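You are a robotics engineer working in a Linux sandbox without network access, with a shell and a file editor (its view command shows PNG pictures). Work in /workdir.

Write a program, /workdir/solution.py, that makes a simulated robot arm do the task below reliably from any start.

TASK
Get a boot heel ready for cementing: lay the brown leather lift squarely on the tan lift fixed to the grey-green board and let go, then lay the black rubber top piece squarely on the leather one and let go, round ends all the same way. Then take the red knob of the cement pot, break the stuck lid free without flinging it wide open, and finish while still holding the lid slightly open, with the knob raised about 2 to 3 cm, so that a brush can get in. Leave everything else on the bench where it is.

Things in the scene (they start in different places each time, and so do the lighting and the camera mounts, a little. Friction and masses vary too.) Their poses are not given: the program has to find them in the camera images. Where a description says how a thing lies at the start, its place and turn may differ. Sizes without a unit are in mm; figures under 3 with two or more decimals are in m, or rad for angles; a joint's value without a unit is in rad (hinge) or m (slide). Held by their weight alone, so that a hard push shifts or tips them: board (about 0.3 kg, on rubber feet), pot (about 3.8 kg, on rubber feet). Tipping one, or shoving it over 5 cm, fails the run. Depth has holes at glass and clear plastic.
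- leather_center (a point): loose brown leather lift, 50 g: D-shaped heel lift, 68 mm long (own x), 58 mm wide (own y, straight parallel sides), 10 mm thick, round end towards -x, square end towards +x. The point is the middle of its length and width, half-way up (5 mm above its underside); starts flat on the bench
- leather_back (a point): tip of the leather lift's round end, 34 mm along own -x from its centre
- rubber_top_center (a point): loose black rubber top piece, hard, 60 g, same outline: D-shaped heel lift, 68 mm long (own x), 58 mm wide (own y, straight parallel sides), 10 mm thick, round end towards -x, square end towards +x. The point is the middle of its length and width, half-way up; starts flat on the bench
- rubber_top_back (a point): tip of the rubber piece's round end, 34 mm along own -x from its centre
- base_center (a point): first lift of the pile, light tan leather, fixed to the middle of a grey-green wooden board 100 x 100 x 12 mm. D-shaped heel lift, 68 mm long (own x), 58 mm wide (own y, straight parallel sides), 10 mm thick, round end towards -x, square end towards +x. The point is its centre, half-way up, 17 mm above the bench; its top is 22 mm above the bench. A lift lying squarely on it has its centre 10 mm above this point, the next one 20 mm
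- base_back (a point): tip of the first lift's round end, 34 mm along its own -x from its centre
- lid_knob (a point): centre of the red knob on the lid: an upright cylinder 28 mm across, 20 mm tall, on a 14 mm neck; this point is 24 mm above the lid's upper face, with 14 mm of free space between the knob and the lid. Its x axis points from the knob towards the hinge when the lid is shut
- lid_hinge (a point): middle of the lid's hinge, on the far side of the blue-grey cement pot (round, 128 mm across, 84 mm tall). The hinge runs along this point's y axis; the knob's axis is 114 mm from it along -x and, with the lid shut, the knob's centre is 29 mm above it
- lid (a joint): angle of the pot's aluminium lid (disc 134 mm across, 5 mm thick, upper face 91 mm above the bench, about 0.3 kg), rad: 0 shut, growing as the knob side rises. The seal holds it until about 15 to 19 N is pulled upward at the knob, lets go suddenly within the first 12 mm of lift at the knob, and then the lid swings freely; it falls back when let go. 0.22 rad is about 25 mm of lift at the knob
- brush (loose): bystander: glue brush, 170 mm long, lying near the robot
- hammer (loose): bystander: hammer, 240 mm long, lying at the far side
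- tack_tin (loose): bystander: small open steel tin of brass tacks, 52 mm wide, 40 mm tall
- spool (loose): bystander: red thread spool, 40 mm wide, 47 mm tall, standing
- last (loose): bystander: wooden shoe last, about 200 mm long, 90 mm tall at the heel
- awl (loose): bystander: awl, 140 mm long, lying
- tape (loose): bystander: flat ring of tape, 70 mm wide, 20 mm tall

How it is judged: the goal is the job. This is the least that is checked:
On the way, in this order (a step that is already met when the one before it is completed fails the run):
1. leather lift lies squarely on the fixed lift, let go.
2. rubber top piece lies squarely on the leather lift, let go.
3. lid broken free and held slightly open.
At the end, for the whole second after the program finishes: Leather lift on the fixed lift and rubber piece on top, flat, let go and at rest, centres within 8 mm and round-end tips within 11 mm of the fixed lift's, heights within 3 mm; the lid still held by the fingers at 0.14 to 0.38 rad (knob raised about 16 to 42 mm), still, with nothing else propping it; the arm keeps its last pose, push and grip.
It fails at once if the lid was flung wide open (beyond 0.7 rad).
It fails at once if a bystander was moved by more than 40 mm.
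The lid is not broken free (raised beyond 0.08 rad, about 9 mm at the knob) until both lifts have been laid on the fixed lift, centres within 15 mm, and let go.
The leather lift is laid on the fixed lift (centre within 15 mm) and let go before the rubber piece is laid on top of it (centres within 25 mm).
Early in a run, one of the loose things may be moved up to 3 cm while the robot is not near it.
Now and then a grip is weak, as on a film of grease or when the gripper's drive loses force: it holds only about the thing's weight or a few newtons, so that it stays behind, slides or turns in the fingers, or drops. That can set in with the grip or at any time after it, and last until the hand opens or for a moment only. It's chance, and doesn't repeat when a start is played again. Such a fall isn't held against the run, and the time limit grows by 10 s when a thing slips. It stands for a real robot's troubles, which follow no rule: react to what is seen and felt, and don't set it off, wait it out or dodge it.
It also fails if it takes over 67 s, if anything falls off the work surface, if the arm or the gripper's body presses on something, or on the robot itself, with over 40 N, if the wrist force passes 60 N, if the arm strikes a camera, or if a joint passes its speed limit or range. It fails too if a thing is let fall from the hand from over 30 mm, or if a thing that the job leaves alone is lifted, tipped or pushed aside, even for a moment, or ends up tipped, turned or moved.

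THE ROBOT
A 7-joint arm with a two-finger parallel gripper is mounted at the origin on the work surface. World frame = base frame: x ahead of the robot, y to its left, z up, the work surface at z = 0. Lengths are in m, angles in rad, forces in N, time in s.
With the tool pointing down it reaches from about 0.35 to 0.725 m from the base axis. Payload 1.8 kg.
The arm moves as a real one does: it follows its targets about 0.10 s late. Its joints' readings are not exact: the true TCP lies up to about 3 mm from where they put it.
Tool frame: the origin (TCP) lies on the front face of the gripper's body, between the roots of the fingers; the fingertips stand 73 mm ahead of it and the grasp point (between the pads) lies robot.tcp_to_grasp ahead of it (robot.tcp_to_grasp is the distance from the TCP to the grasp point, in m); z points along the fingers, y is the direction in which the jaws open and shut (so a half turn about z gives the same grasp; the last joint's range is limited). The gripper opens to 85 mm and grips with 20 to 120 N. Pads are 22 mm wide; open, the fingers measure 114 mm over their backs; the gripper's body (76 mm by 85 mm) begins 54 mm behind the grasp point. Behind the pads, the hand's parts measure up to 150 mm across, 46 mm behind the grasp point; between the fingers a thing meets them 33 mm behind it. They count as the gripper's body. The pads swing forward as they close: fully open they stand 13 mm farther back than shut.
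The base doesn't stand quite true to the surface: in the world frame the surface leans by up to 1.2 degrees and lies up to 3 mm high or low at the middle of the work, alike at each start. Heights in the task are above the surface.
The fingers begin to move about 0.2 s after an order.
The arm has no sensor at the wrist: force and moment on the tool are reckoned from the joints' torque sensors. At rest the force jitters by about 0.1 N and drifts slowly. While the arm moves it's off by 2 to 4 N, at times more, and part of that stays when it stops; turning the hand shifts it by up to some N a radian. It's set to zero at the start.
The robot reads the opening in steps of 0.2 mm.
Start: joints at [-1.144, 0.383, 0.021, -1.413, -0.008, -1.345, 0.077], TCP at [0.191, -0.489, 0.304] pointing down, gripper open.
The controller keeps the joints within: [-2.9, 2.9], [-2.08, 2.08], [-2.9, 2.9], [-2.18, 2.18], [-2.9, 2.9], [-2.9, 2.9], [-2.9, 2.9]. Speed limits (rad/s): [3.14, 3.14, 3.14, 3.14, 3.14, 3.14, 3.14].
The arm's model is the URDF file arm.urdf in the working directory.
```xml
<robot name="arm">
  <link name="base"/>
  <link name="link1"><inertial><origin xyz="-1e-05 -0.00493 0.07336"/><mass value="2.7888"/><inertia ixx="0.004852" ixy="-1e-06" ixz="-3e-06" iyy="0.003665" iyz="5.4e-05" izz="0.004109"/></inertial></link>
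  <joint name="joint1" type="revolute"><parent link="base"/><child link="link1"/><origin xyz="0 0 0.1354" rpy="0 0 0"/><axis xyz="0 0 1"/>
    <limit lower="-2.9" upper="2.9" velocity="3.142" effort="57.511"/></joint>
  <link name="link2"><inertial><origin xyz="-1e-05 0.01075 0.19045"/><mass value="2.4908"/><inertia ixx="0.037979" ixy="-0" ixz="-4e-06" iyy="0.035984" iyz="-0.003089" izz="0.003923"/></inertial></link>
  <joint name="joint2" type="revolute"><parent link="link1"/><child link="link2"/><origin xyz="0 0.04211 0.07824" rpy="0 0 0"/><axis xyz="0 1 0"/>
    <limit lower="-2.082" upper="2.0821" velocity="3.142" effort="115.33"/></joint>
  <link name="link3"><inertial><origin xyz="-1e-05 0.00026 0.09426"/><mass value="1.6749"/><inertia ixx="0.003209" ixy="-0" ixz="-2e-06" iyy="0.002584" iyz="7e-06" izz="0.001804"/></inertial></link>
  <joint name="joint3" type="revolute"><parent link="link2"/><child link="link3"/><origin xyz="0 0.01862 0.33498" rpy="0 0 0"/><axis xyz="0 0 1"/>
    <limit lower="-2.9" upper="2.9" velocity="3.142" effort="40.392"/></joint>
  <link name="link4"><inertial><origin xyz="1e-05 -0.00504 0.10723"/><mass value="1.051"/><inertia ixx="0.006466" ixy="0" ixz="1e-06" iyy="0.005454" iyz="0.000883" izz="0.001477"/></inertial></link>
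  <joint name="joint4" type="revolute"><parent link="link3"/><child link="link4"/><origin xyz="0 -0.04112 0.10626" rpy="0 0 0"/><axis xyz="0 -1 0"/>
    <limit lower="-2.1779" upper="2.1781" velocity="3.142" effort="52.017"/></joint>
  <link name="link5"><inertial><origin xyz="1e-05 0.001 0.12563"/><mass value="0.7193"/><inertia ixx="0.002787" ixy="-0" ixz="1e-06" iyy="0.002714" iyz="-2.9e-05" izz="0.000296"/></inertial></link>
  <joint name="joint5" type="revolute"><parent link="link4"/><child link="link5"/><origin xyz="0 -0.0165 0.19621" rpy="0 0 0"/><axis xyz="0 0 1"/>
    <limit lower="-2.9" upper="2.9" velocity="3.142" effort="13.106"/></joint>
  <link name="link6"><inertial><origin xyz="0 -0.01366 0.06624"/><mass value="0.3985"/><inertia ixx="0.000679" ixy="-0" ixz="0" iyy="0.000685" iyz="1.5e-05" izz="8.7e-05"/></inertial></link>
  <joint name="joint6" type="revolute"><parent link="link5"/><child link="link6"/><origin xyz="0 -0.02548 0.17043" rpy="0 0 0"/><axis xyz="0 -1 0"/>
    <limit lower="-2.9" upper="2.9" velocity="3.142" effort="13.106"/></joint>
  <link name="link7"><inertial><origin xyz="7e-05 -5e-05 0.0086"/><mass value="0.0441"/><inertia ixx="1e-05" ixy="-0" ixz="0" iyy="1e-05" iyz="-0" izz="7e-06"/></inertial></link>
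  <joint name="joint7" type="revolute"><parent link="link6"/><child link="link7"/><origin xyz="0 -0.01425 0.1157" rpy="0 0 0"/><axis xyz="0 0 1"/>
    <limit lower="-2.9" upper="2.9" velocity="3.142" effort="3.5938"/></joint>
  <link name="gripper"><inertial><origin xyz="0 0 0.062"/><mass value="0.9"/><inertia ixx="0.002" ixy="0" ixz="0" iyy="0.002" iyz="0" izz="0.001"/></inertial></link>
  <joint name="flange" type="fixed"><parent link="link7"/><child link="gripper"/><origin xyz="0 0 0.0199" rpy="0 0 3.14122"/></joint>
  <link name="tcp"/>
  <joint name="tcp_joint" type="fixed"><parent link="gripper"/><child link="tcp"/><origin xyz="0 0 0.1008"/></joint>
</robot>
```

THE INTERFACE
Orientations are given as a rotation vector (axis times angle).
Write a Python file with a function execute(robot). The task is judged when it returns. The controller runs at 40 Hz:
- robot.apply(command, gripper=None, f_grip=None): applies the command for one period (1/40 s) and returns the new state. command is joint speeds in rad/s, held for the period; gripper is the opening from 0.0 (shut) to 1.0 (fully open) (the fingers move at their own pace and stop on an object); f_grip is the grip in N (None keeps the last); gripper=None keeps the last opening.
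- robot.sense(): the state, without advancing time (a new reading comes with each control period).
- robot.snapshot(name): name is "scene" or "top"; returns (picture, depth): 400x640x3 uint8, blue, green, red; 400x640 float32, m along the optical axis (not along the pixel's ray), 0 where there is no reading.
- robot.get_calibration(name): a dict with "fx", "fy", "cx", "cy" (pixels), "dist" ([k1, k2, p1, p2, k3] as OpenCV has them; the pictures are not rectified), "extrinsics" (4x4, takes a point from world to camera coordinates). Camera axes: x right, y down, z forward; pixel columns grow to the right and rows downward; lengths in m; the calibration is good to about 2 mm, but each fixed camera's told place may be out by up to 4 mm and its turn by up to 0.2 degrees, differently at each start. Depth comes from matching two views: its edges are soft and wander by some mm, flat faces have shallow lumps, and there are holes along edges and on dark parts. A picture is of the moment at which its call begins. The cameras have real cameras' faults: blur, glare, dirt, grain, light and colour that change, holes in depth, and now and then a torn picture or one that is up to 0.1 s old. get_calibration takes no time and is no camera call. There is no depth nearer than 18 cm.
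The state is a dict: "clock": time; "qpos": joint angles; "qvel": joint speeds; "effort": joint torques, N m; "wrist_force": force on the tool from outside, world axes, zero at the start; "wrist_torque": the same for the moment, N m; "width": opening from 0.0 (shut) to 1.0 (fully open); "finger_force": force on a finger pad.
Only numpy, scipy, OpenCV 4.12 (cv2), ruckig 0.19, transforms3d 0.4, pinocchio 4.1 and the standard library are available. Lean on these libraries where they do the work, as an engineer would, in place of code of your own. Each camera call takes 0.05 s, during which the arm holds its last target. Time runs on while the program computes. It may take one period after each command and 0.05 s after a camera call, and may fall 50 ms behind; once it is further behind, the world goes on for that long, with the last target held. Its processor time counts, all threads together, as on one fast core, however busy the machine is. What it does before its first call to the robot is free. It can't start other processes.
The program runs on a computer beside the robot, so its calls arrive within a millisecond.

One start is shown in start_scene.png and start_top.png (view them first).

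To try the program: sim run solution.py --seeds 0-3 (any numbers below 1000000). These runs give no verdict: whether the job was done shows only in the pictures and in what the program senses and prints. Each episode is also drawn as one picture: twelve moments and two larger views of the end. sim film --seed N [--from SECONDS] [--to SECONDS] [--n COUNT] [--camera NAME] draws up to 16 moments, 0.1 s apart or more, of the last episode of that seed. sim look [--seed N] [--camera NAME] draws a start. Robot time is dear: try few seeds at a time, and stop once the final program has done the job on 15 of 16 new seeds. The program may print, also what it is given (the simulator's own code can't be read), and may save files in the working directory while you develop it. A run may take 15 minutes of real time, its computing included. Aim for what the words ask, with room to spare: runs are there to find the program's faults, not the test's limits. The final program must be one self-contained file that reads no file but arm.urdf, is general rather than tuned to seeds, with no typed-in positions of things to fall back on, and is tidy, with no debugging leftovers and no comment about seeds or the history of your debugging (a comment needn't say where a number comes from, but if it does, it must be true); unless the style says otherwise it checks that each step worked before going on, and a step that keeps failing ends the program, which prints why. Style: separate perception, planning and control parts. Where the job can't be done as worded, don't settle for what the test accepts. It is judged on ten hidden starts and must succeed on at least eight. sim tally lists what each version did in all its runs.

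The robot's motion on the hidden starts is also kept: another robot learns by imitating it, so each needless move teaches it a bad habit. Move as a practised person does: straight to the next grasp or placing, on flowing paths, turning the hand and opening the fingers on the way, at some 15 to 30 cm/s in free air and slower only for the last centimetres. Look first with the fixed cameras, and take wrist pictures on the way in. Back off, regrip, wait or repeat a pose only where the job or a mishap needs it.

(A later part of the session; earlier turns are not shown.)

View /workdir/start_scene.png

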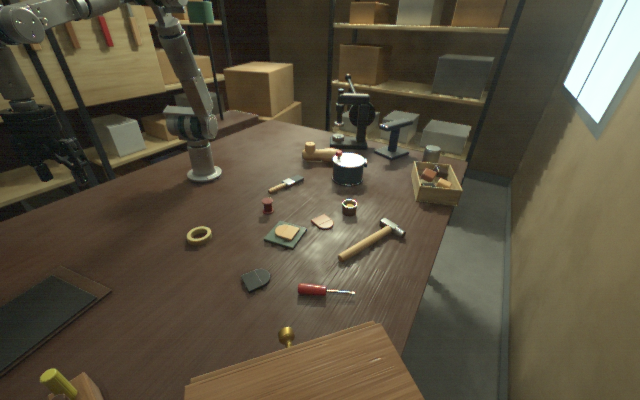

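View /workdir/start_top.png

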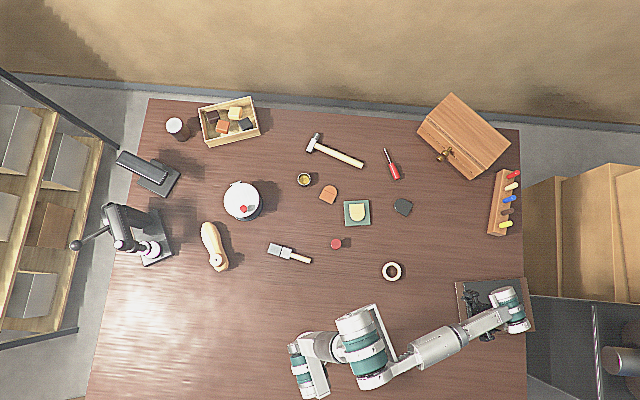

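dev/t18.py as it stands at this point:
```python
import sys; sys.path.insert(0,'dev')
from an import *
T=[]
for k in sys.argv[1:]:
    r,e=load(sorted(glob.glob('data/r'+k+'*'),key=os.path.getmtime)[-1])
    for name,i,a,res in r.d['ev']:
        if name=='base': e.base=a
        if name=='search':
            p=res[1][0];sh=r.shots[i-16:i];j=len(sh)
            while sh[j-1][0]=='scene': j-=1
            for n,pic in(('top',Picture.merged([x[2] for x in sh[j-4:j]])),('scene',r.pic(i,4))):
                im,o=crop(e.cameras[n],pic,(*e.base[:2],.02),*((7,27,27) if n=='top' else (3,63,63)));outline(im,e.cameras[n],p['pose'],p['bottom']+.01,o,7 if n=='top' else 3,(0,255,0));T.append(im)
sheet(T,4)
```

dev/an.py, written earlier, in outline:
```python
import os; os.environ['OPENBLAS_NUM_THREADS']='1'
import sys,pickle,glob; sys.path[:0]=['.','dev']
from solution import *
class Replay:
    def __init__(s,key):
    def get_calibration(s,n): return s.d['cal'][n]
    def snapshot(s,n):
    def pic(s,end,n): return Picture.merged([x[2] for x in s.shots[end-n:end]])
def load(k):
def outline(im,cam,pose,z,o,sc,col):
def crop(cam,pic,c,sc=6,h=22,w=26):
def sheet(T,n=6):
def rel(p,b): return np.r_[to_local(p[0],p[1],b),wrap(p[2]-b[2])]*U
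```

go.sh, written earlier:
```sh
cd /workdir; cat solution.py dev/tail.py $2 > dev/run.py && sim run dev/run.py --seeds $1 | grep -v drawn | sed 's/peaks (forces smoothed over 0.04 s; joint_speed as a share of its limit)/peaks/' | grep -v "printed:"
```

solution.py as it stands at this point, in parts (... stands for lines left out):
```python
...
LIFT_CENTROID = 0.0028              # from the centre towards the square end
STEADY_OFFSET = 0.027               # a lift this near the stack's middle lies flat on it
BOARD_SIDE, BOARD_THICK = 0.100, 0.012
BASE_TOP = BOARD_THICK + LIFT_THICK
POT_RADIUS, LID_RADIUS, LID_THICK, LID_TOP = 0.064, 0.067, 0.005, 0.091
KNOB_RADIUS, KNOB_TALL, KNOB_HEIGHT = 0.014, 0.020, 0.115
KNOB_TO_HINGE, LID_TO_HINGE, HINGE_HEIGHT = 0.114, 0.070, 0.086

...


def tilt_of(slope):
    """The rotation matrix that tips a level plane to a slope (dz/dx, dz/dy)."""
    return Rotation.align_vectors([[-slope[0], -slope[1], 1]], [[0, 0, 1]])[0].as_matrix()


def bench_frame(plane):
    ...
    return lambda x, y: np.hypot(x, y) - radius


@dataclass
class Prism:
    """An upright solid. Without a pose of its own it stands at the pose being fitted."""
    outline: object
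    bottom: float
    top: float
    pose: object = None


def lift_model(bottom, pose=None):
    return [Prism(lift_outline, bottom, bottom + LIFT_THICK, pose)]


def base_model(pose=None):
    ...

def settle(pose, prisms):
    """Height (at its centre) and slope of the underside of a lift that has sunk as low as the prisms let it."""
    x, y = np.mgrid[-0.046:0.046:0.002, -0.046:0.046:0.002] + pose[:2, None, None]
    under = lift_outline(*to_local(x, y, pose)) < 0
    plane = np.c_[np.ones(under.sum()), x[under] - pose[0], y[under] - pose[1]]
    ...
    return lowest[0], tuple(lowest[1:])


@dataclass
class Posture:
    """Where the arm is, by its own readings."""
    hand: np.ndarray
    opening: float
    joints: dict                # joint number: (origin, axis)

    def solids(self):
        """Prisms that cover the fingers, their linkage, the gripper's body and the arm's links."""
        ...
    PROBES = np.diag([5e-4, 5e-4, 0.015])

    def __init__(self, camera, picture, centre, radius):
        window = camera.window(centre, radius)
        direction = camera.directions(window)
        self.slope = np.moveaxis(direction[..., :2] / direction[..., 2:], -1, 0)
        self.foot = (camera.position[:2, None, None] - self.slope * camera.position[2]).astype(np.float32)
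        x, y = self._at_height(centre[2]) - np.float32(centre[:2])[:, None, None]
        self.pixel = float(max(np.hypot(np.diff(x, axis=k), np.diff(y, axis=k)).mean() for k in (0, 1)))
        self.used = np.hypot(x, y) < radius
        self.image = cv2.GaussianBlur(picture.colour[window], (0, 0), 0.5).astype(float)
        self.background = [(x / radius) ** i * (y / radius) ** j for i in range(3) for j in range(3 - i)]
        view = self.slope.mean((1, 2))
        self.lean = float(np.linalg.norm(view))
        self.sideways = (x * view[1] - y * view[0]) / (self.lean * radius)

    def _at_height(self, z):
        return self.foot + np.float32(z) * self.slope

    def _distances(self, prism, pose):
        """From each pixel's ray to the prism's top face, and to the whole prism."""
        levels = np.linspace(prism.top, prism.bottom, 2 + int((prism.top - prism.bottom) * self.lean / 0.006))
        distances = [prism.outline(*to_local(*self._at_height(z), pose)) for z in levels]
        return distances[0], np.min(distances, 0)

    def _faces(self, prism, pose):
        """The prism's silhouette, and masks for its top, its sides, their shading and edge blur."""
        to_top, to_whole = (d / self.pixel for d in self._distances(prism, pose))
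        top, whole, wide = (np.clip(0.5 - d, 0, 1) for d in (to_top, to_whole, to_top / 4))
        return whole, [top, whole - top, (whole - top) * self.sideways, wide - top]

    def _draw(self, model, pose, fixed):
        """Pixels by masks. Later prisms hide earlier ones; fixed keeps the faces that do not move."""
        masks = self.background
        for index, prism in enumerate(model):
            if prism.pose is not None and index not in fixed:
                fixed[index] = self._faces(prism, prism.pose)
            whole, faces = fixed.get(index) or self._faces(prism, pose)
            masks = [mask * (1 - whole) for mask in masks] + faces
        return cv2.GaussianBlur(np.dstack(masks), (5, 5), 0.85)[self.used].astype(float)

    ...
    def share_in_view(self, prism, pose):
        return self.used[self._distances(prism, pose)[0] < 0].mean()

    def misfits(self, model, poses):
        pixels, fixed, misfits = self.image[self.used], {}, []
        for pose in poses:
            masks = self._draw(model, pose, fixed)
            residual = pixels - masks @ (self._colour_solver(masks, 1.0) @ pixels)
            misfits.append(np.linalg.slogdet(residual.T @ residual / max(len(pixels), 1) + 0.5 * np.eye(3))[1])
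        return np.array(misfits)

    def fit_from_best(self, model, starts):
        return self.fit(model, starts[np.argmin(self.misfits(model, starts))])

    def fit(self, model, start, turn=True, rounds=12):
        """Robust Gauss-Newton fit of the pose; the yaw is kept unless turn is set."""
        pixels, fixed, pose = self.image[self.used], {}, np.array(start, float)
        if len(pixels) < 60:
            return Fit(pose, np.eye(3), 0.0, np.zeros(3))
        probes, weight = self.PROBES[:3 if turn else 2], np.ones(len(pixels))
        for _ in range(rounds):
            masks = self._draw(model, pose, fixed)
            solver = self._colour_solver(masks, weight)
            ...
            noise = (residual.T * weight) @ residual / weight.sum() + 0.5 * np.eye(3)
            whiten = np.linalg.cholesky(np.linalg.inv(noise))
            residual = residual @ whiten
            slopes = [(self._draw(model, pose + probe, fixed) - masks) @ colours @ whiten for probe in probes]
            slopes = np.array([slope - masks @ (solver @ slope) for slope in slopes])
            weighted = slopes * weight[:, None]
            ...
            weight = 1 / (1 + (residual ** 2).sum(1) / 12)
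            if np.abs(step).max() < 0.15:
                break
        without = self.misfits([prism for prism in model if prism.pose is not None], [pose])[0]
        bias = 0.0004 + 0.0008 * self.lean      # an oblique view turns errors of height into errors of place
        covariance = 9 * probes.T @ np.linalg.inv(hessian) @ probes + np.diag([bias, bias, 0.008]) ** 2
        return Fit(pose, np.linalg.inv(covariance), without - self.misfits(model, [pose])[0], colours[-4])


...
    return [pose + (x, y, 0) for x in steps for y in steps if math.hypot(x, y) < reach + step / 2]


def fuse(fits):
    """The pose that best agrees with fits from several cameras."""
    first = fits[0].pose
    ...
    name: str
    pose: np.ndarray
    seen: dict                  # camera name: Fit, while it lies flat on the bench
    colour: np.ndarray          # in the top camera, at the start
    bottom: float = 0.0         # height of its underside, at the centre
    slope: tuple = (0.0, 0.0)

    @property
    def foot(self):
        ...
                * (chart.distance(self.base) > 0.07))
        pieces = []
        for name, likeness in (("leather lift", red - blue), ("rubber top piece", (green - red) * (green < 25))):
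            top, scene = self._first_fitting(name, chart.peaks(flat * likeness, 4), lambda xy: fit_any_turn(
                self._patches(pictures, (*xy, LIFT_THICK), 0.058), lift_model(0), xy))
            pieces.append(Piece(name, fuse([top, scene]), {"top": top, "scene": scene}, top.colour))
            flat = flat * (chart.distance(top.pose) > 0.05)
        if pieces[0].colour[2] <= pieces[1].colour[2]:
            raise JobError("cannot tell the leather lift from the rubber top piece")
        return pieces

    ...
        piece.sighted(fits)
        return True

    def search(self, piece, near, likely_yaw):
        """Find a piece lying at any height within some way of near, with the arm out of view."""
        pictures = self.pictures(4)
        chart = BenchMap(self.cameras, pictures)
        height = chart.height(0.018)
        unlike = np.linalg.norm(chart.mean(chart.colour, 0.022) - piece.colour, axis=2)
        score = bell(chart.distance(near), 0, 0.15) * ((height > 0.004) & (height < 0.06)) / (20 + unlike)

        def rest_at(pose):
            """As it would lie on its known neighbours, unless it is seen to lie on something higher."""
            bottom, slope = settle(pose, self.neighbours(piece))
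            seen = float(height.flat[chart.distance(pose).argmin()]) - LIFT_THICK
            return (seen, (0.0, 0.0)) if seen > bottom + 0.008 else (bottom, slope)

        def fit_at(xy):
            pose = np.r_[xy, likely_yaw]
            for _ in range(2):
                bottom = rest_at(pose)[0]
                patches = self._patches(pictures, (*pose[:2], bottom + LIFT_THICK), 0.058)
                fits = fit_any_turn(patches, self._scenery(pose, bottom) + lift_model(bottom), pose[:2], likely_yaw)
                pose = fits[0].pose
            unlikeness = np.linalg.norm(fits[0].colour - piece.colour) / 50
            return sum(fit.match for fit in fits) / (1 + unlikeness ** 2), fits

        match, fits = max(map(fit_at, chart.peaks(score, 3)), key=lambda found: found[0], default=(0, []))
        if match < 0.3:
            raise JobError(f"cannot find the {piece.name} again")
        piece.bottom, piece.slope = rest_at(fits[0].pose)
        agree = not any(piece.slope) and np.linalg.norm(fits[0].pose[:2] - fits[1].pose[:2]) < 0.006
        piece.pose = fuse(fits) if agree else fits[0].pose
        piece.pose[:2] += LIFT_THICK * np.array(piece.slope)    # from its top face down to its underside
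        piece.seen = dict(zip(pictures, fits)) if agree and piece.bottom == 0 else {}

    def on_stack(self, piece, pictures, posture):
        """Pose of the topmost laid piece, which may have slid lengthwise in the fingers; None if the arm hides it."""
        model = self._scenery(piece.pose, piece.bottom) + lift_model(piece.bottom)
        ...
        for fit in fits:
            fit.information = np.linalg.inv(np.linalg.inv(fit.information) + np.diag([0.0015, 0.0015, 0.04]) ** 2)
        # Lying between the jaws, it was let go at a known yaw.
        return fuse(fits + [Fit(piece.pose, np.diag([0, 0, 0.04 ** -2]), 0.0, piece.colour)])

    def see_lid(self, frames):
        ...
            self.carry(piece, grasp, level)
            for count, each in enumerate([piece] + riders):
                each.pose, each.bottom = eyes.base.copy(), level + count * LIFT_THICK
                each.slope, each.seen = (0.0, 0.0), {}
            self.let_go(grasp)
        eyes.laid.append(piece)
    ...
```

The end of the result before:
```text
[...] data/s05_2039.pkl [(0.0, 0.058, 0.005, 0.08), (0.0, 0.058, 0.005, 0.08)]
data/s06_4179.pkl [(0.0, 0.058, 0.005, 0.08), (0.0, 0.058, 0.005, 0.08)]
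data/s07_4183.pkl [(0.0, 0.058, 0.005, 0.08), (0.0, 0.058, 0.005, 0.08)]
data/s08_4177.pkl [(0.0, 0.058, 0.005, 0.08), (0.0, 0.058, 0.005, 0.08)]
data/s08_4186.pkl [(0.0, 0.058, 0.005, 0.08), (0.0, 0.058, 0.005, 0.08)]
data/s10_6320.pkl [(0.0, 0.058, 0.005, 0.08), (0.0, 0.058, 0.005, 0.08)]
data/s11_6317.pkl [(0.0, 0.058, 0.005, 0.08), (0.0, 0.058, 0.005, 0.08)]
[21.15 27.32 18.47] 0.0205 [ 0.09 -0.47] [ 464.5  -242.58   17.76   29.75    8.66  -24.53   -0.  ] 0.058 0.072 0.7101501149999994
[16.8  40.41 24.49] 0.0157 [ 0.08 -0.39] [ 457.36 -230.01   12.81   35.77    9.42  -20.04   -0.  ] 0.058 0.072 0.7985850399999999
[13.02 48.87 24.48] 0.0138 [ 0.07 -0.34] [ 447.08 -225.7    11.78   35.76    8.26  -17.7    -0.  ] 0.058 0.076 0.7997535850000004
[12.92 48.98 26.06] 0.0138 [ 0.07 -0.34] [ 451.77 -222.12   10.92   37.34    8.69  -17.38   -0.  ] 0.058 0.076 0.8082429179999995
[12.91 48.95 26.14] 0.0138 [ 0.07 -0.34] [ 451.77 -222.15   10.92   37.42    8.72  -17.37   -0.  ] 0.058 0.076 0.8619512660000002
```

```bash
cd /workdir && mk(){ cat dev/hk.py > dev/h.py; echo "def HOOK(job): drop_hook(job,$1)" >> dev/h.py; }
mk "[(0,.085),(1,.10)]"; sh dev/go.sh 9 dev/h.py; mk "[(0,.125),(1,.08)]"; sh dev/go.sh 11 dev/h.py; python3 dev/an.py 2 | grep -v wrist; python3 dev/t18.py $(ls -t data | head -2 | cut -c2-)
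```

View /workdir/dev/a.png

```text
seed 9: ran (59.97 s, 3.54 s of it while the program computed)
  peaks: {'wrist_N': 16.0, 'joint_speed': 0.57}
       board moved [-13.1  19.8  -0.2]
       inject drop at 5.575
      7.6 s  leather lift: it slipped out of the fingers
     15.6 s  leather lift laid: centre 6.3 mm and tip 6.9 mm off
     16.0 s  leather lift: it lies askew
     22.2 s  leather lift laid: centre 1.4 mm and tip 0.8 mm off
       inject drop at 23.5667
     25.6 s  rubber top piece: it slipped out of the fingers
     33.2 s  rubber top piece laid: centre 5.8 mm and tip 6.1 mm off
     33.7 s  rubber top piece: it lies askew
     39.3 s  rubber top piece: it slipped out of the fingers
     47.4 s  rubber top piece laid: centre 20.3 mm and tip 21.3 mm off
     47.9 s  rubber top piece: it lies askew
     55.7 s  rubber top piece laid: centre 1.6 mm and tip 4.0 mm off
     57.1 s  lid held ajar at 0.22 rad
    saved r57337_22777
1 run
seed 11: ran (48.99 s, 4.92 s of it while the program computed)
  peaks: {'wrist_N': 21.87, 'joint_speed': 0.73}
       inject drop at 5.1333
      7.0 s  leather lift: it slipped out of the fingers
     11.9 s  leather lift: the fingers met something on the way down
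     17.1 s  leather lift: the fingers met something on the way down
     24.6 s  leather lift laid: hidden by the arm
       inject drop at 25.475
     27.4 s  rubber top piece: it slipped out of the fingers
     32.6 s  rubber top piece: the fingers found no firm grip
     37.8 s  rubber top piece: the fingers met something on the way down
     44.6 s  rubber top piece laid: centre 3.0 mm and tip 2.8 mm off
     46.0 s  lid held ajar at 0.23 rad
    saved r91113_30226
1 run
data/r57337_22777 base [ 457.6 -294.6   11.5] L [ 524.3 -153.9  110.2] R [560.4  -4.2   7.9]
     8.2 search leather lift [21.8 26.8 18.7] 20.7 (np.float64(0.0926), np.float64(-0.463))
    15.6 on_stack leather lift [6.3 0.  4.4]
    22.2 on_stack leather lift [0.8 1.1 2.1]
    26.1 search rubber top piece [13.6 17.2  1.4] 32.0 (np.float64(-0.0), np.float64(-0.0))
    33.2 on_stack rubber top piece [-2.5 -5.2  0.6]
    39.8 search rubber top piece [-15.  -14.6  22.8] 32.0 (np.float64(-0.0), np.float64(-0.0))
    47.3 on_stack rubber top piece [ 20.2  -1.6 -10.4]
    55.7 on_stack rubber top piece [-0.6  1.4 -4.3]
    57.0 lid_angle 0.22499999999999987 pitch 0.23
data/r91113_30226 base [502.2 -23.6 341.2] L [ 455.4 -299.1  214.5] R [ 593.  -124.6   84.4]
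     7.5 search leather lift [ 17.9 -59.4  12.8] 8.4 (np.float64(0.0896), np.float64(0.2687))
    12.5 search leather lift [ 21.4 -80.5  21.4] 5.8 (np.float64(0.06), np.float64(0.18))
    17.6 search leather lift [  5.7 -44.8 -17.2] 14.2 (np.float64(0.1302), np.float64(0.3688))
    24.5 on_stack leather lift None
    27.7 search rubber top piece [ 48.  -10.6 -28.5] 21.8 (np.float64(-0.4948), np.float64(0.1649))
    33.2 search rubber top piece [ 61.4 -45.3  25.5] 9.0 (np.float64(-0.2045), np.float64(0.0682))
    38.3 search rubber top piece [47.9 -5.6 -3. ] 20.4 (np.float64(-0.5498), np.float64(0.1924))
    44.6 on_stack rubber top piece [2.5 1.7 4.7]
    45.9 lid_angle 0.23999999999999982 pitch 0.23
```

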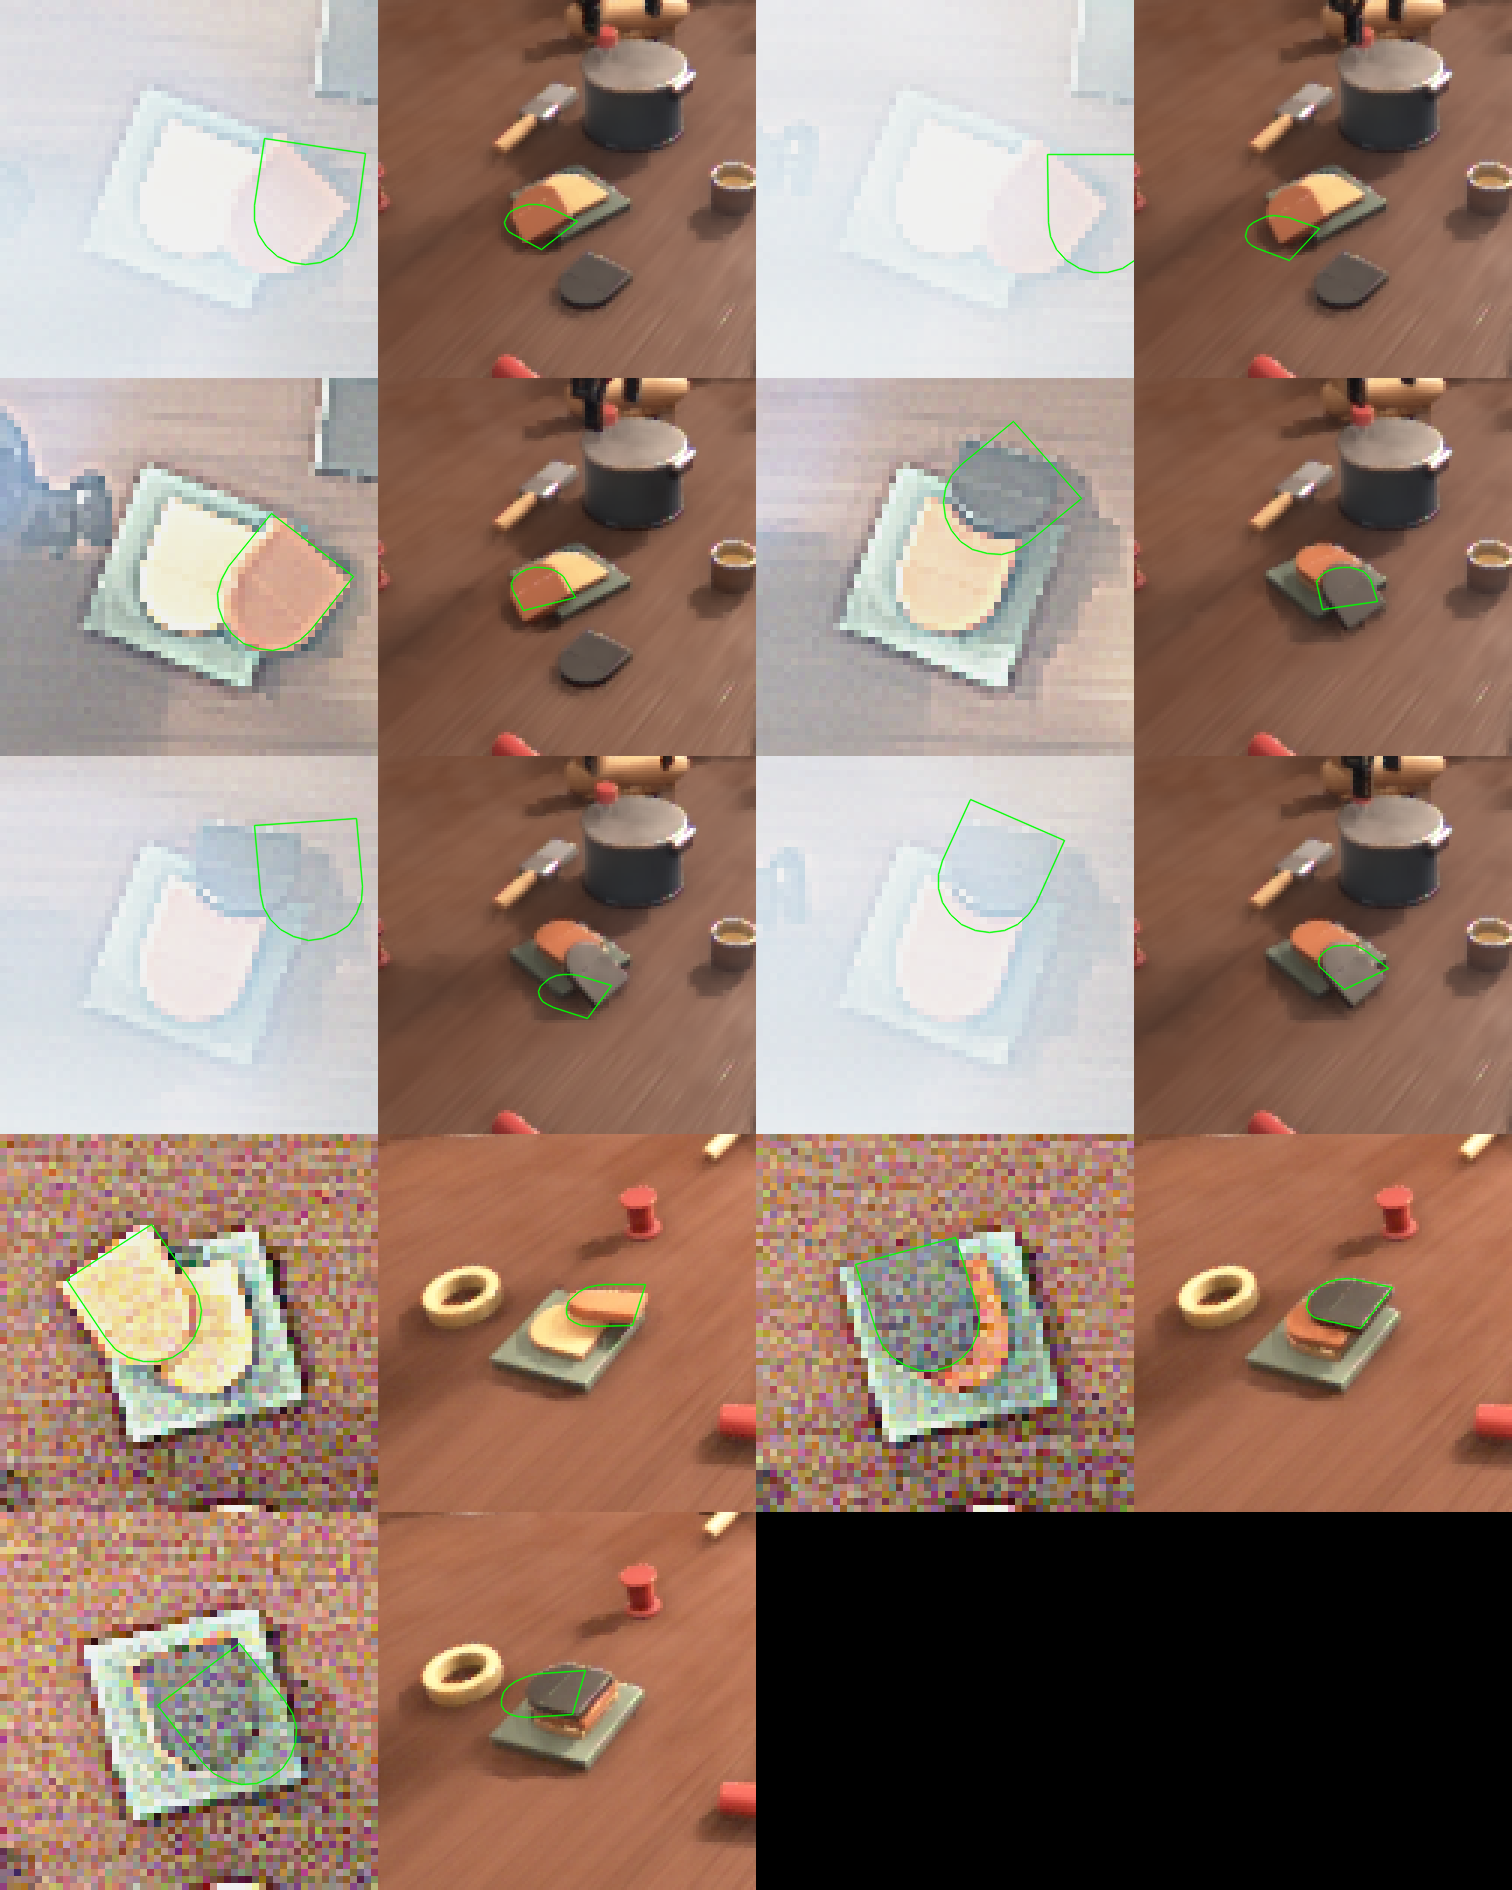

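```bash
cd /workdir && python3 - <<'E'
s=open('solution.py').read()
def rep(a,b,n=1):
    global s
    assert s.count(a)==n,(s.count(a),a)
    s=s.replace(a,b)
def between(a,b,new):
    global s
    i=s.index(a);j=s.index(b,i);s=s[:i]+new+s[j:]
rep('''@dataclass
class Prism:
    """An upright solid. Without a pose of its own it stands at the pose being fitted."""
    outline: object
    bottom: float
    top: float
    pose: object = None
''','''@dataclass(eq=False)
class Prism:
    """A solid, upright unless it lies on a slope. Without a pose of its own it stands at the pose being fitted."""
    outline: object
    bottom: float
    top: float
    pose: object = None
    slope: tuple = LEVEL
''')
rep("BASE_TOP = BOARD_THICK + LIFT_THICK\n","BASE_TOP = BOARD_THICK + LIFT_THICK\nLEVEL = (0.0, 0.0)                  # as a slope: dz/dx, dz/dy\n")
rep('''    """The rotation matrix that tips a level plane to a slope (dz/dx, dz/dy)."""
    return Rotation.align_vectors([[-slope[0], -slope[1], 1]], [[0, 0, 1]])[0].as_matrix()
''','''    """The rotation matrix that tips a level plane to a slope."""
    return pin.Quaternion.FromTwoVectors(np.array([0.0, 0.0, 1.0]), np.array([-slope[0], -slope[1], 1.0])).matrix()
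''')
rep('''def lift_model(bottom, pose=None):
    return [Prism(lift_outline, bottom, bottom + LIFT_THICK, pose)]
''','''def lift_model(bottom, pose=None, slope=LEVEL):
    return [Prism(lift_outline, bottom, bottom + LIFT_THICK, pose, slope)]
''')
rep("np.mgrid[-0.046:0.046:0.002, -0.046:0.046:0.002]","np.mgrid[-0.045:0.046:0.003, -0.045:0.046:0.003]")
rep("    slope: tuple = (0.0, 0.0)\n","    slope: tuple = LEVEL\n")
rep("each.slope, each.seen = (0.0, 0.0), {}","each.slope, each.seen = LEVEL, {}")
between("        window = camera.window(centre, radius)\n","    def _faces(",'''        window = camera.window(centre, radius)
        self.eye, self.rays = camera.position.astype(np.float32), np.moveaxis(camera.directions(window), -1, 0)
        self.drift = self.rays[:2] / self.rays[2]       # of a ray, per unit of height
        x, y = self._at_height(centre[2]) - np.float32(centre[:2])[:, None, None]
        self.pixel = float(max(np.hypot(np.diff(x, axis=k), np.diff(y, axis=k)).mean() for k in (0, 1)))
        self.used = np.hypot(x, y) < radius
        self.image = cv2.GaussianBlur(picture.colour[window], (0, 0), 0.5).astype(float)
        self.background = [(x / radius) ** i * (y / radius) ** j for i in range(3) for j in range(3 - i)]
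        view = self.drift.mean((1, 2))
        self.lean = float(np.linalg.norm(view))
        self.sideways = (x * view[1] - y * view[0]) / (self.lean * radius)
        self.fixed_faces = {}

    def _at_height(self, z):
        return self.eye[:2, None, None] + np.float32(z - self.eye[2]) * self.drift

    def _distances(self, prism, pose):
        """From each pixel's ray to the prism's top face, and to the whole prism."""
        eye, drift = self.eye, self.drift
        if prism.slope != LEVEL:
            untilt, foot = tilt_of(prism.slope).T.astype(np.float32), np.float32([pose[0], pose[1], prism.bottom])
            rays = np.tensordot(untilt, self.rays, 1)
            eye, drift = foot + untilt @ (eye - foot), rays[:2] / rays[2]
        levels = np.linspace(prism.top, prism.bottom, 2 + int((prism.top - prism.bottom) * self.lean / 0.006))
        distances = [prism.outline(*to_local(*(eye[:2, None, None] + np.float32(z - eye[2]) * drift), pose))
                     for z in levels]
        return distances[0], np.min(distances, 0)

''')
rep("""        x, y = self._at_height(centre[2]) - np.float32(centre[:2])[:, None, None]
""","""        x, y = np.float32(self.eye[:2] - centre[:2])[:, None, None] + np.float32(centre[2] - self.eye[2]) * self.drift
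""")
rep("""    def _at_height(self, z):
        return self.eye[:2, None, None] + np.float32(z - self.eye[2]) * self.drift

""","")
rep('''    def _draw(self, model, pose, fixed):
        """Pixels by masks. Later prisms hide earlier ones; fixed keeps the faces that do not move."""
        masks = self.background
        for index, prism in enumerate(model):
            if prism.pose is not None and index not in fixed:
                fixed[index] = self._faces(prism, prism.pose)
            whole, faces = fixed.get(index) or self._faces(prism, pose)
''','''    def _draw(self, model, pose):
        """Pixels by masks. Later prisms hide earlier ones."""
        masks = self.background
        for prism in model:
            if prism.pose is not None and prism not in self.fixed_faces:
                self.fixed_faces[prism] = self._faces(prism, prism.pose)
            whole, faces = self.fixed_faces.get(prism) or self._faces(prism, pose)
''')
between("    def misfits(self, model, poses):","    def fit_from_best",'''    def misfit(self, model, pose):
        pixels, masks = self.image[self.used], self._draw(model, pose)
        residual = pixels - masks @ (self._colour_solver(masks, 1.0) @ pixels)
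        return np.linalg.slogdet(residual.T @ residual / max(len(pixels), 1) + 0.5 * np.eye(3))[1]

    def misfits(self, model, poses):
        return np.array([self.misfit(model, pose) for pose in poses])

''')
rep("pixels, fixed, pose = self.image[self.used], {}, np.array(start, float)","pixels, pose = self.image[self.used], np.array(start, float)")
rep("self._draw(model, pose, fixed)","self._draw(model, pose)")
rep("self._draw(model, pose + probe, fixed)","self._draw(model, pose + probe)")
rep("self.misfits([prism for prism in model if prism.pose is not None], [pose])[0]","self.misfit([prism for prism in model if prism.pose is not None], pose)")
rep("self.misfits(model, [pose])[0]","self.misfit(model, pose)")
rep("""    colour: np.ndarray          # in the top camera, at the start
""","""    colours: dict               # camera name: colour at the start
""")
rep("""            top, scene = self._first_fitting(name, chart.peaks(flat * likeness, 4), lambda xy: fit_any_turn(
                self._patches(pictures, (*xy, LIFT_THICK), 0.058), lift_model(0), xy))
            pieces.append(Piece(name, fuse([top, scene]), {"top": top, "scene": scene}, top.colour))
            flat = flat * (chart.distance(top.pose) > 0.05)
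        if pieces[0].colour[2] <= pieces[1].colour[2]:
""","""            fits = self._first_fitting(name, chart.peaks(flat * likeness, 4), lambda xy: fit_any_turn(
                self._patches(pictures, (*xy, LIFT_THICK), 0.058), lift_model(0), xy))
            seen = dict(zip(pictures, fits))
            pieces.append(Piece(name, fuse(fits), seen, {camera: fit.colour for camera, fit in seen.items()}))
            flat = flat * (chart.distance(pieces[-1].pose) > 0.05)
        if pieces[0].colours["scene"][2] <= pieces[1].colours["scene"][2]:
""")
rep("0.0, piece.colour)])","0.0, np.zeros(3))])")
between("    def search(self, piece, near, likely_yaw):","    def on_stack(",'''    def search(self, piece, near, likely_yaw):
        """Find a piece that may lie on or lean against other things, within some way of near."""
        pictures = self.pictures(4)
        chart, neighbours = BenchMap(self.cameras, pictures), self.neighbours(piece)
        height = chart.height(0.018)
        unlike = np.linalg.norm(chart.mean(chart.colour, 0.022) - piece.colours["top"], axis=2)
        score = bell(chart.distance(near), 0, 0.10) * ((height > 0.004) & (height < 0.06)) / (20 + unlike)

        def lying_at(pose):
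            """As it would lie on its known neighbours, unless it is seen to lie on something higher."""
            bottom, slope = settle(pose, neighbours)
            seen = float(height.flat[chart.distance(pose).argmin()]) - LIFT_THICK
            return lift_model(seen) if seen > bottom + 0.010 else lift_model(bottom, slope=slope)

        def fit_at(xy):
            scenery = [prism for prism in neighbours if np.linalg.norm(prism.pose[:2] - xy) < 0.15]
            patches = self._patches(pictures, (*xy, BOARD_THICK), 0.078)
            fits, lift = fit_lying(patches, scenery, lying_at, np.r_[xy, likely_yaw])
            unlikeness = min(np.linalg.norm(fit.colour - piece.colours[name]) for name, fit in zip(pictures, fits))
            return sum(fit.match for fit in fits) / (1 + (unlikeness / 50) ** 2), fits, lift

        found = []
        for xy in chart.peaks(score, 3):
            found.append(fit_at(xy))
            if found[-1][0] > self.SURE:
                break
        match, fits, lift = max(found, key=lambda each: each[0], default=(0, None, None))
        if match < 0.2:
            raise JobError(f"cannot find the {piece.name} again")
        piece.pose, piece.bottom, piece.slope = fuse(fits), lift.bottom, lift.slope
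        piece.seen = dict(zip(pictures, fits)) if piece.bottom == 0 else {}

''')
rep('''def fuse(fits):''','''def fit_lying(patches, scenery, lying_at, guess):
    """Fit a lift near guess in all the patches at once. lying_at gives its model, which depends on where it lies."""
    def misfit(pose, lift):
        doubt = 0.3 * min(wrap(pose[2] - guess[2]) ** 2, 1)
        return doubt + sum(patch.misfit(scenery + lift, pose) for patch in patches)

    pose = min(shifted(guess, 0.030, 0.010), key=lambda pose: misfit(pose, lying_at(pose)))
    lift = lying_at(pose)
    pose = min((pose + (0, 0, turn) for turn in np.arange(18) * np.pi / 9), key=lambda pose: misfit(pose, lift))
    pose = min(shifted(pose, 0.005, 0.005), key=lambda pose: misfit(pose, lying_at(pose)))
    for _ in range(2):
        lift = lying_at(pose)
        fits = [patch.fit(scenery + lift, pose, rounds=5) for patch in patches]
        pose = min([fuse(fits)] + [fit.pose for fit in fits], key=lambda pose: misfit(pose, lift))
    return fits, lift[0]


def fuse(fits):''')
open('solution.py','w').write(s)
E
cat > dev/t20.py <<'E'
import sys,time; sys.path.insert(0,'dev')
from an import *
def outl(im,cam,p,o,sc):
    a=np.linspace(np.pi/2,1.5*np.pi,12);q=np.r_[np.c_[-.005+.029*np.cos(a),.029*np.sin(a)],[[.034,-.029],[.034,.029]]]
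    c,s=np.cos(p.pose[2]),np.sin(p.pose[2]);q=np.c_[q@np.array([[c,s],[-s,c]]),np.full(len(q),.01)]@tilt_of(p.slope).T+p.foot
    cv2.polylines(im,[((cam.project(q)-o+.5)*sc).astype(np.int32)],True,(0,255,0),1,cv2.LINE_AA)
T=[];import solution
fl=solution.fit_lying
def spy(*a):
    r=fl(*a);print('     ',rel(a[3],e.base),[(rel(f.pose,e.base),round(f.match,2)) for f in r[0]]);return r
solution.fit_lying=spy
for k in sum((sorted(glob.glob('data/r'+k+'*'),key=os.path.getmtime) for k in sys.argv[1:]),[]):
    r,e=load(k);L=None
    for name,i,a,res in r.d['ev']:
        if name=='base': e.base[:]=a
        if name=='search':
            p=e.pieces[a[0][0]['name'][0]=='r'];e.laid=e.pieces[:len(a[2])]
            for q,po in zip(e.laid,a[2]): q.pose,q.bottom=po,.022
            j=i
            while r.shots[j-1][0]=='scene': j-=1
            j0=j
            while r.shots[j0-1][0]=='top': j0-=1
            pics={'top':r.pic(j,j-j0),'scene':r.pic(i,i-j)};e.pictures=lambda n:pics
            t=time.process_time();e.search(p,a[0][1],a[0][2])
            print(len(T)//2,k,p.name[:3],'near',rel(np.r_[a[0][1][:2],a[0][2]],e.base),'->',rel(p.pose,e.base),p.bottom,np.array(p.slope)*100,'%.1fs'%(time.process_time()-t))
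            for n in pics:
                im,o=crop(e.cameras[n],pics[n],(*(e.base[:2]+p.pose[:2])/2,.02),*((5,24,24) if n=='top' else (3,40,40)));outl(im,e.cameras[n],p,o,5 if n=='top' else 3);T.append(im)
sheet(T,8)
E
python3 dev/t20.py 57337 91113 17489 30182
```

View /workdir/dev/a.png

```text
      [ 8.7  5.3 18.2] [(array([21.4, 28.3, 17.6]), np.float64(1.66)), (array([19.6, 28. , 23.9]), np.float64(2.97))]
0 data/r57337_12800 lea near [23.5 20.4 18.2] -> [21.2 28.1 20.2] 0.0223 [  9.3 -46.3] 0.4s
      [ 7.9 21.7 24.3] [(array([17. , 41.2, 22.2]), np.float64(2.03)), (array([16.4, 39.5, 28. ]), np.float64(2.74))]
1 data/r57337_12800 lea near [21.2 31.1 24.3] -> [16.8 40.6 24.8] 0.0169 [  8.4 -42.1] 0.3s
      [ 5.5 30.4 24.3] [(array([13.6, 49.3, 24.5]), np.float64(2.0)), (array([13.1, 48.8, 27.2]), np.float64(2.95))]
2 data/r57337_12800 lea near [16.8 44.4 24.3] -> [13.5 49.1 25.7] 0.0145 [  7.2 -35.9] 0.3s
      [ 5.5 30.4 25. ] [(array([13.7, 49.2, 24.1]), np.float64(1.92)), (array([13.2, 48.9, 26.9]), np.float64(2.85))]
3 data/r57337_12800 lea near [13.  53.2 25. ] -> [13.6 49.  25.4] 0.0145 [  7.2 -35.9] 0.3s
      [ 6.3 34.3 25. ] [(array([13.7, 49.3, 24.4]), np.float64(1.98)), (array([13.6, 48.3, 26.7]), np.float64(2.89))]
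4 data/r57337_12800 lea near [13.  53.2 25. ] -> [13.6 49.  25.5] 0.0147 [  7.3 -36.7] 0.3s
      [ 8.7  5.2 18.1] [(array([21.9, 31.7, 18.5]), np.float64(1.54)), (array([22.5, 24.9, 31.6]), np.float64(2.36))]
5 data/r57337_22777 lea near [23.8 20.4 18.1] -> [22.6 29.5 25.8] 0.022 [-0. -0.] 0.3s
      [13.4 28.7 -0.2] [(array([14.6, 16.6,  2.4]), np.float64(1.56)), (array([13.8, 18.3,  1.3]), np.float64(3.67))]
6 data/r57337_22777 rub near [20.1 18.1 -0.2] -> [14.3 17.1  1.5] 0.032 [-0. -0.] 0.3s
      [-20.3   2.8  -0.3] [(array([-1.1,  3.2, -0.3]), np.float64(0.17)), (array([-1.2,  1.7, -2.5]), np.float64(1.64))]
      [ 14.2 -28.5  -0.3] [(array([-2. , -1.3, -0.6]), np.float64(0.23)), (array([-0.9,  1.5, -2.7]), np.float64(1.0))]
      [-29.7 -44.2  -0.3] [(array([-49.4, -17.9,  38.9]), np.float64(-0.75)), (array([-55.5, -15.2,  30.4]), np.float64(0.34))]
7 data/r57337_22777 rub near [ 3.1  0.4 -0.3] -> [-1.1  2.9 -1.8] 0.032 [-0. -0.] 1.0s
      [ 32.7 -65.3 -20.3] [(array([  6.4, -43.1, -18.2]), np.float64(1.81)), (array([  7.1, -45. , -16.1]), np.float64(5.45))]
8 data/r91113_30226 lea near [ 12.6 -45.8 -20.3] -> [  6.5 -43.5 -16.9] 0.0157 [16.5 42.1] 0.3s
      [ 22.6 -73.   12.8] [(array([  5.6, -43.8, -17.3]), np.float64(1.95)), (array([  6.8, -45.5, -15.5]), np.float64(5.36))]
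9 data/r91113_30226 lea near [ 17.9 -59.4  12.8] -> [  5.9 -44.3 -16.1] 0.0152 [16.3 40.7] 0.3s
      [ 10.9 -26.3  21.4] [(array([  5. , -43.7, -19.1]), np.float64(3.82)), (array([  6.6, -45.4, -16.6]), np.float64(5.52))]
10 data/r91113_30226 lea near [ 21.4 -80.5  21.4] -> [  5.2 -44.1 -17.9] 0.0156 [13.3 40. ] 0.3s
      [ 61.5 -25.9  25.1] [(array([50. , -9.9,  3.3]), np.float64(1.45)), (array([51.3, -8.5,  1.3]), np.float64(3.53))]
11 data/r91113_30226 rub near [ 34.6 -16.5  25.1] -> [50.4 -9.3  1.4] 0.0209 [-58.2  19.4] 0.3s
      [ 64.1 -33.5 -28.5] [(array([ 49.4, -11.4,  20.9]), np.float64(0.87)), (array([50.7, -8.1,  6.6]), np.float64(3.82))]
      [ 61.2  12.  -28.5] [(array([ 49.8, -10.5, -76.4]), np.float64(1.24)), (array([ 50. ,  -8.9, -70.2]), np.float64(2.12))]
      [ 19.9 -52.8 -28.5] [(array([ 54.1, -54.4, -21.3]), np.float64(-0.06)), (array([ 52.6, -56.4, -13.5]), np.float64(0.26))]
12 data/r91113_30226 rub near [ 48.  -10.6 -28.5] -> [49.4 -9.1  9.2] 0.0213 [-56.1  18.7] 1.0s
      [ 60.4 -47.4  25.5] [(array([48.9, -7.5, 12.1]), np.float64(0.29)), (array([50.9, -8.1,  6.5]), np.float64(3.95))]
      [ 14.9 -50.3  25.5] [(array([-15.2,  -5.2,   3.9]), np.float64(0.36)), (array([-19.5, -12.9,  15. ]), np.float64(1.73))]
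      [57.5 -1.9 25.5] [(array([ 49.9, -10.2,  20.2]), np.float64(0.71)), (array([51. , -8.6,  6.8]), np.float64(3.69))]
13 data/r91113_30226 rub near [ 61.4 -45.3  25.5] -> [49.4 -7.2  6.9] 0.0217 [-57.1  19.1] 0.9s
      [-52.2 -71.  -62.5] [(array([-50.8, -78.6, -56.4]), np.float64(2.34)), (array([-49.2, -79.6, -58.8]), np.float64(1.61))]
14 data/r17489_8295 lea near [-57.8 -83.7 -62.5] -> [-50.6 -78.7 -56.9] 0.007 [-0.  16.7] 0.3s
      [-14.9 -14.4  -0.2] [(array([ 2.6, -4. ,  0.8]), np.float64(0.5)), (array([ 0.1, -1. , -0.6]), np.float64(0.81))]
      [21.7 19.9 -0.2] [(array([ 2.3, -3.3,  3.7]), np.float64(0.65)), (array([ 3.5, -2.5,  1.1]), np.float64(0.68))]
      [ 30.8 -31.5  -0.2] [(array([ 9.6, -6.9, 96.4]), np.float64(0.22)), (array([11.5, -5.5, 94.6]), np.float64(0.07))]
15 data/r30182_19268 rub near [ 4.3  3.  -0.2] -> [ 2.5 -3.1  2.8] 0.032 [-0. -0.] 1.1s
```

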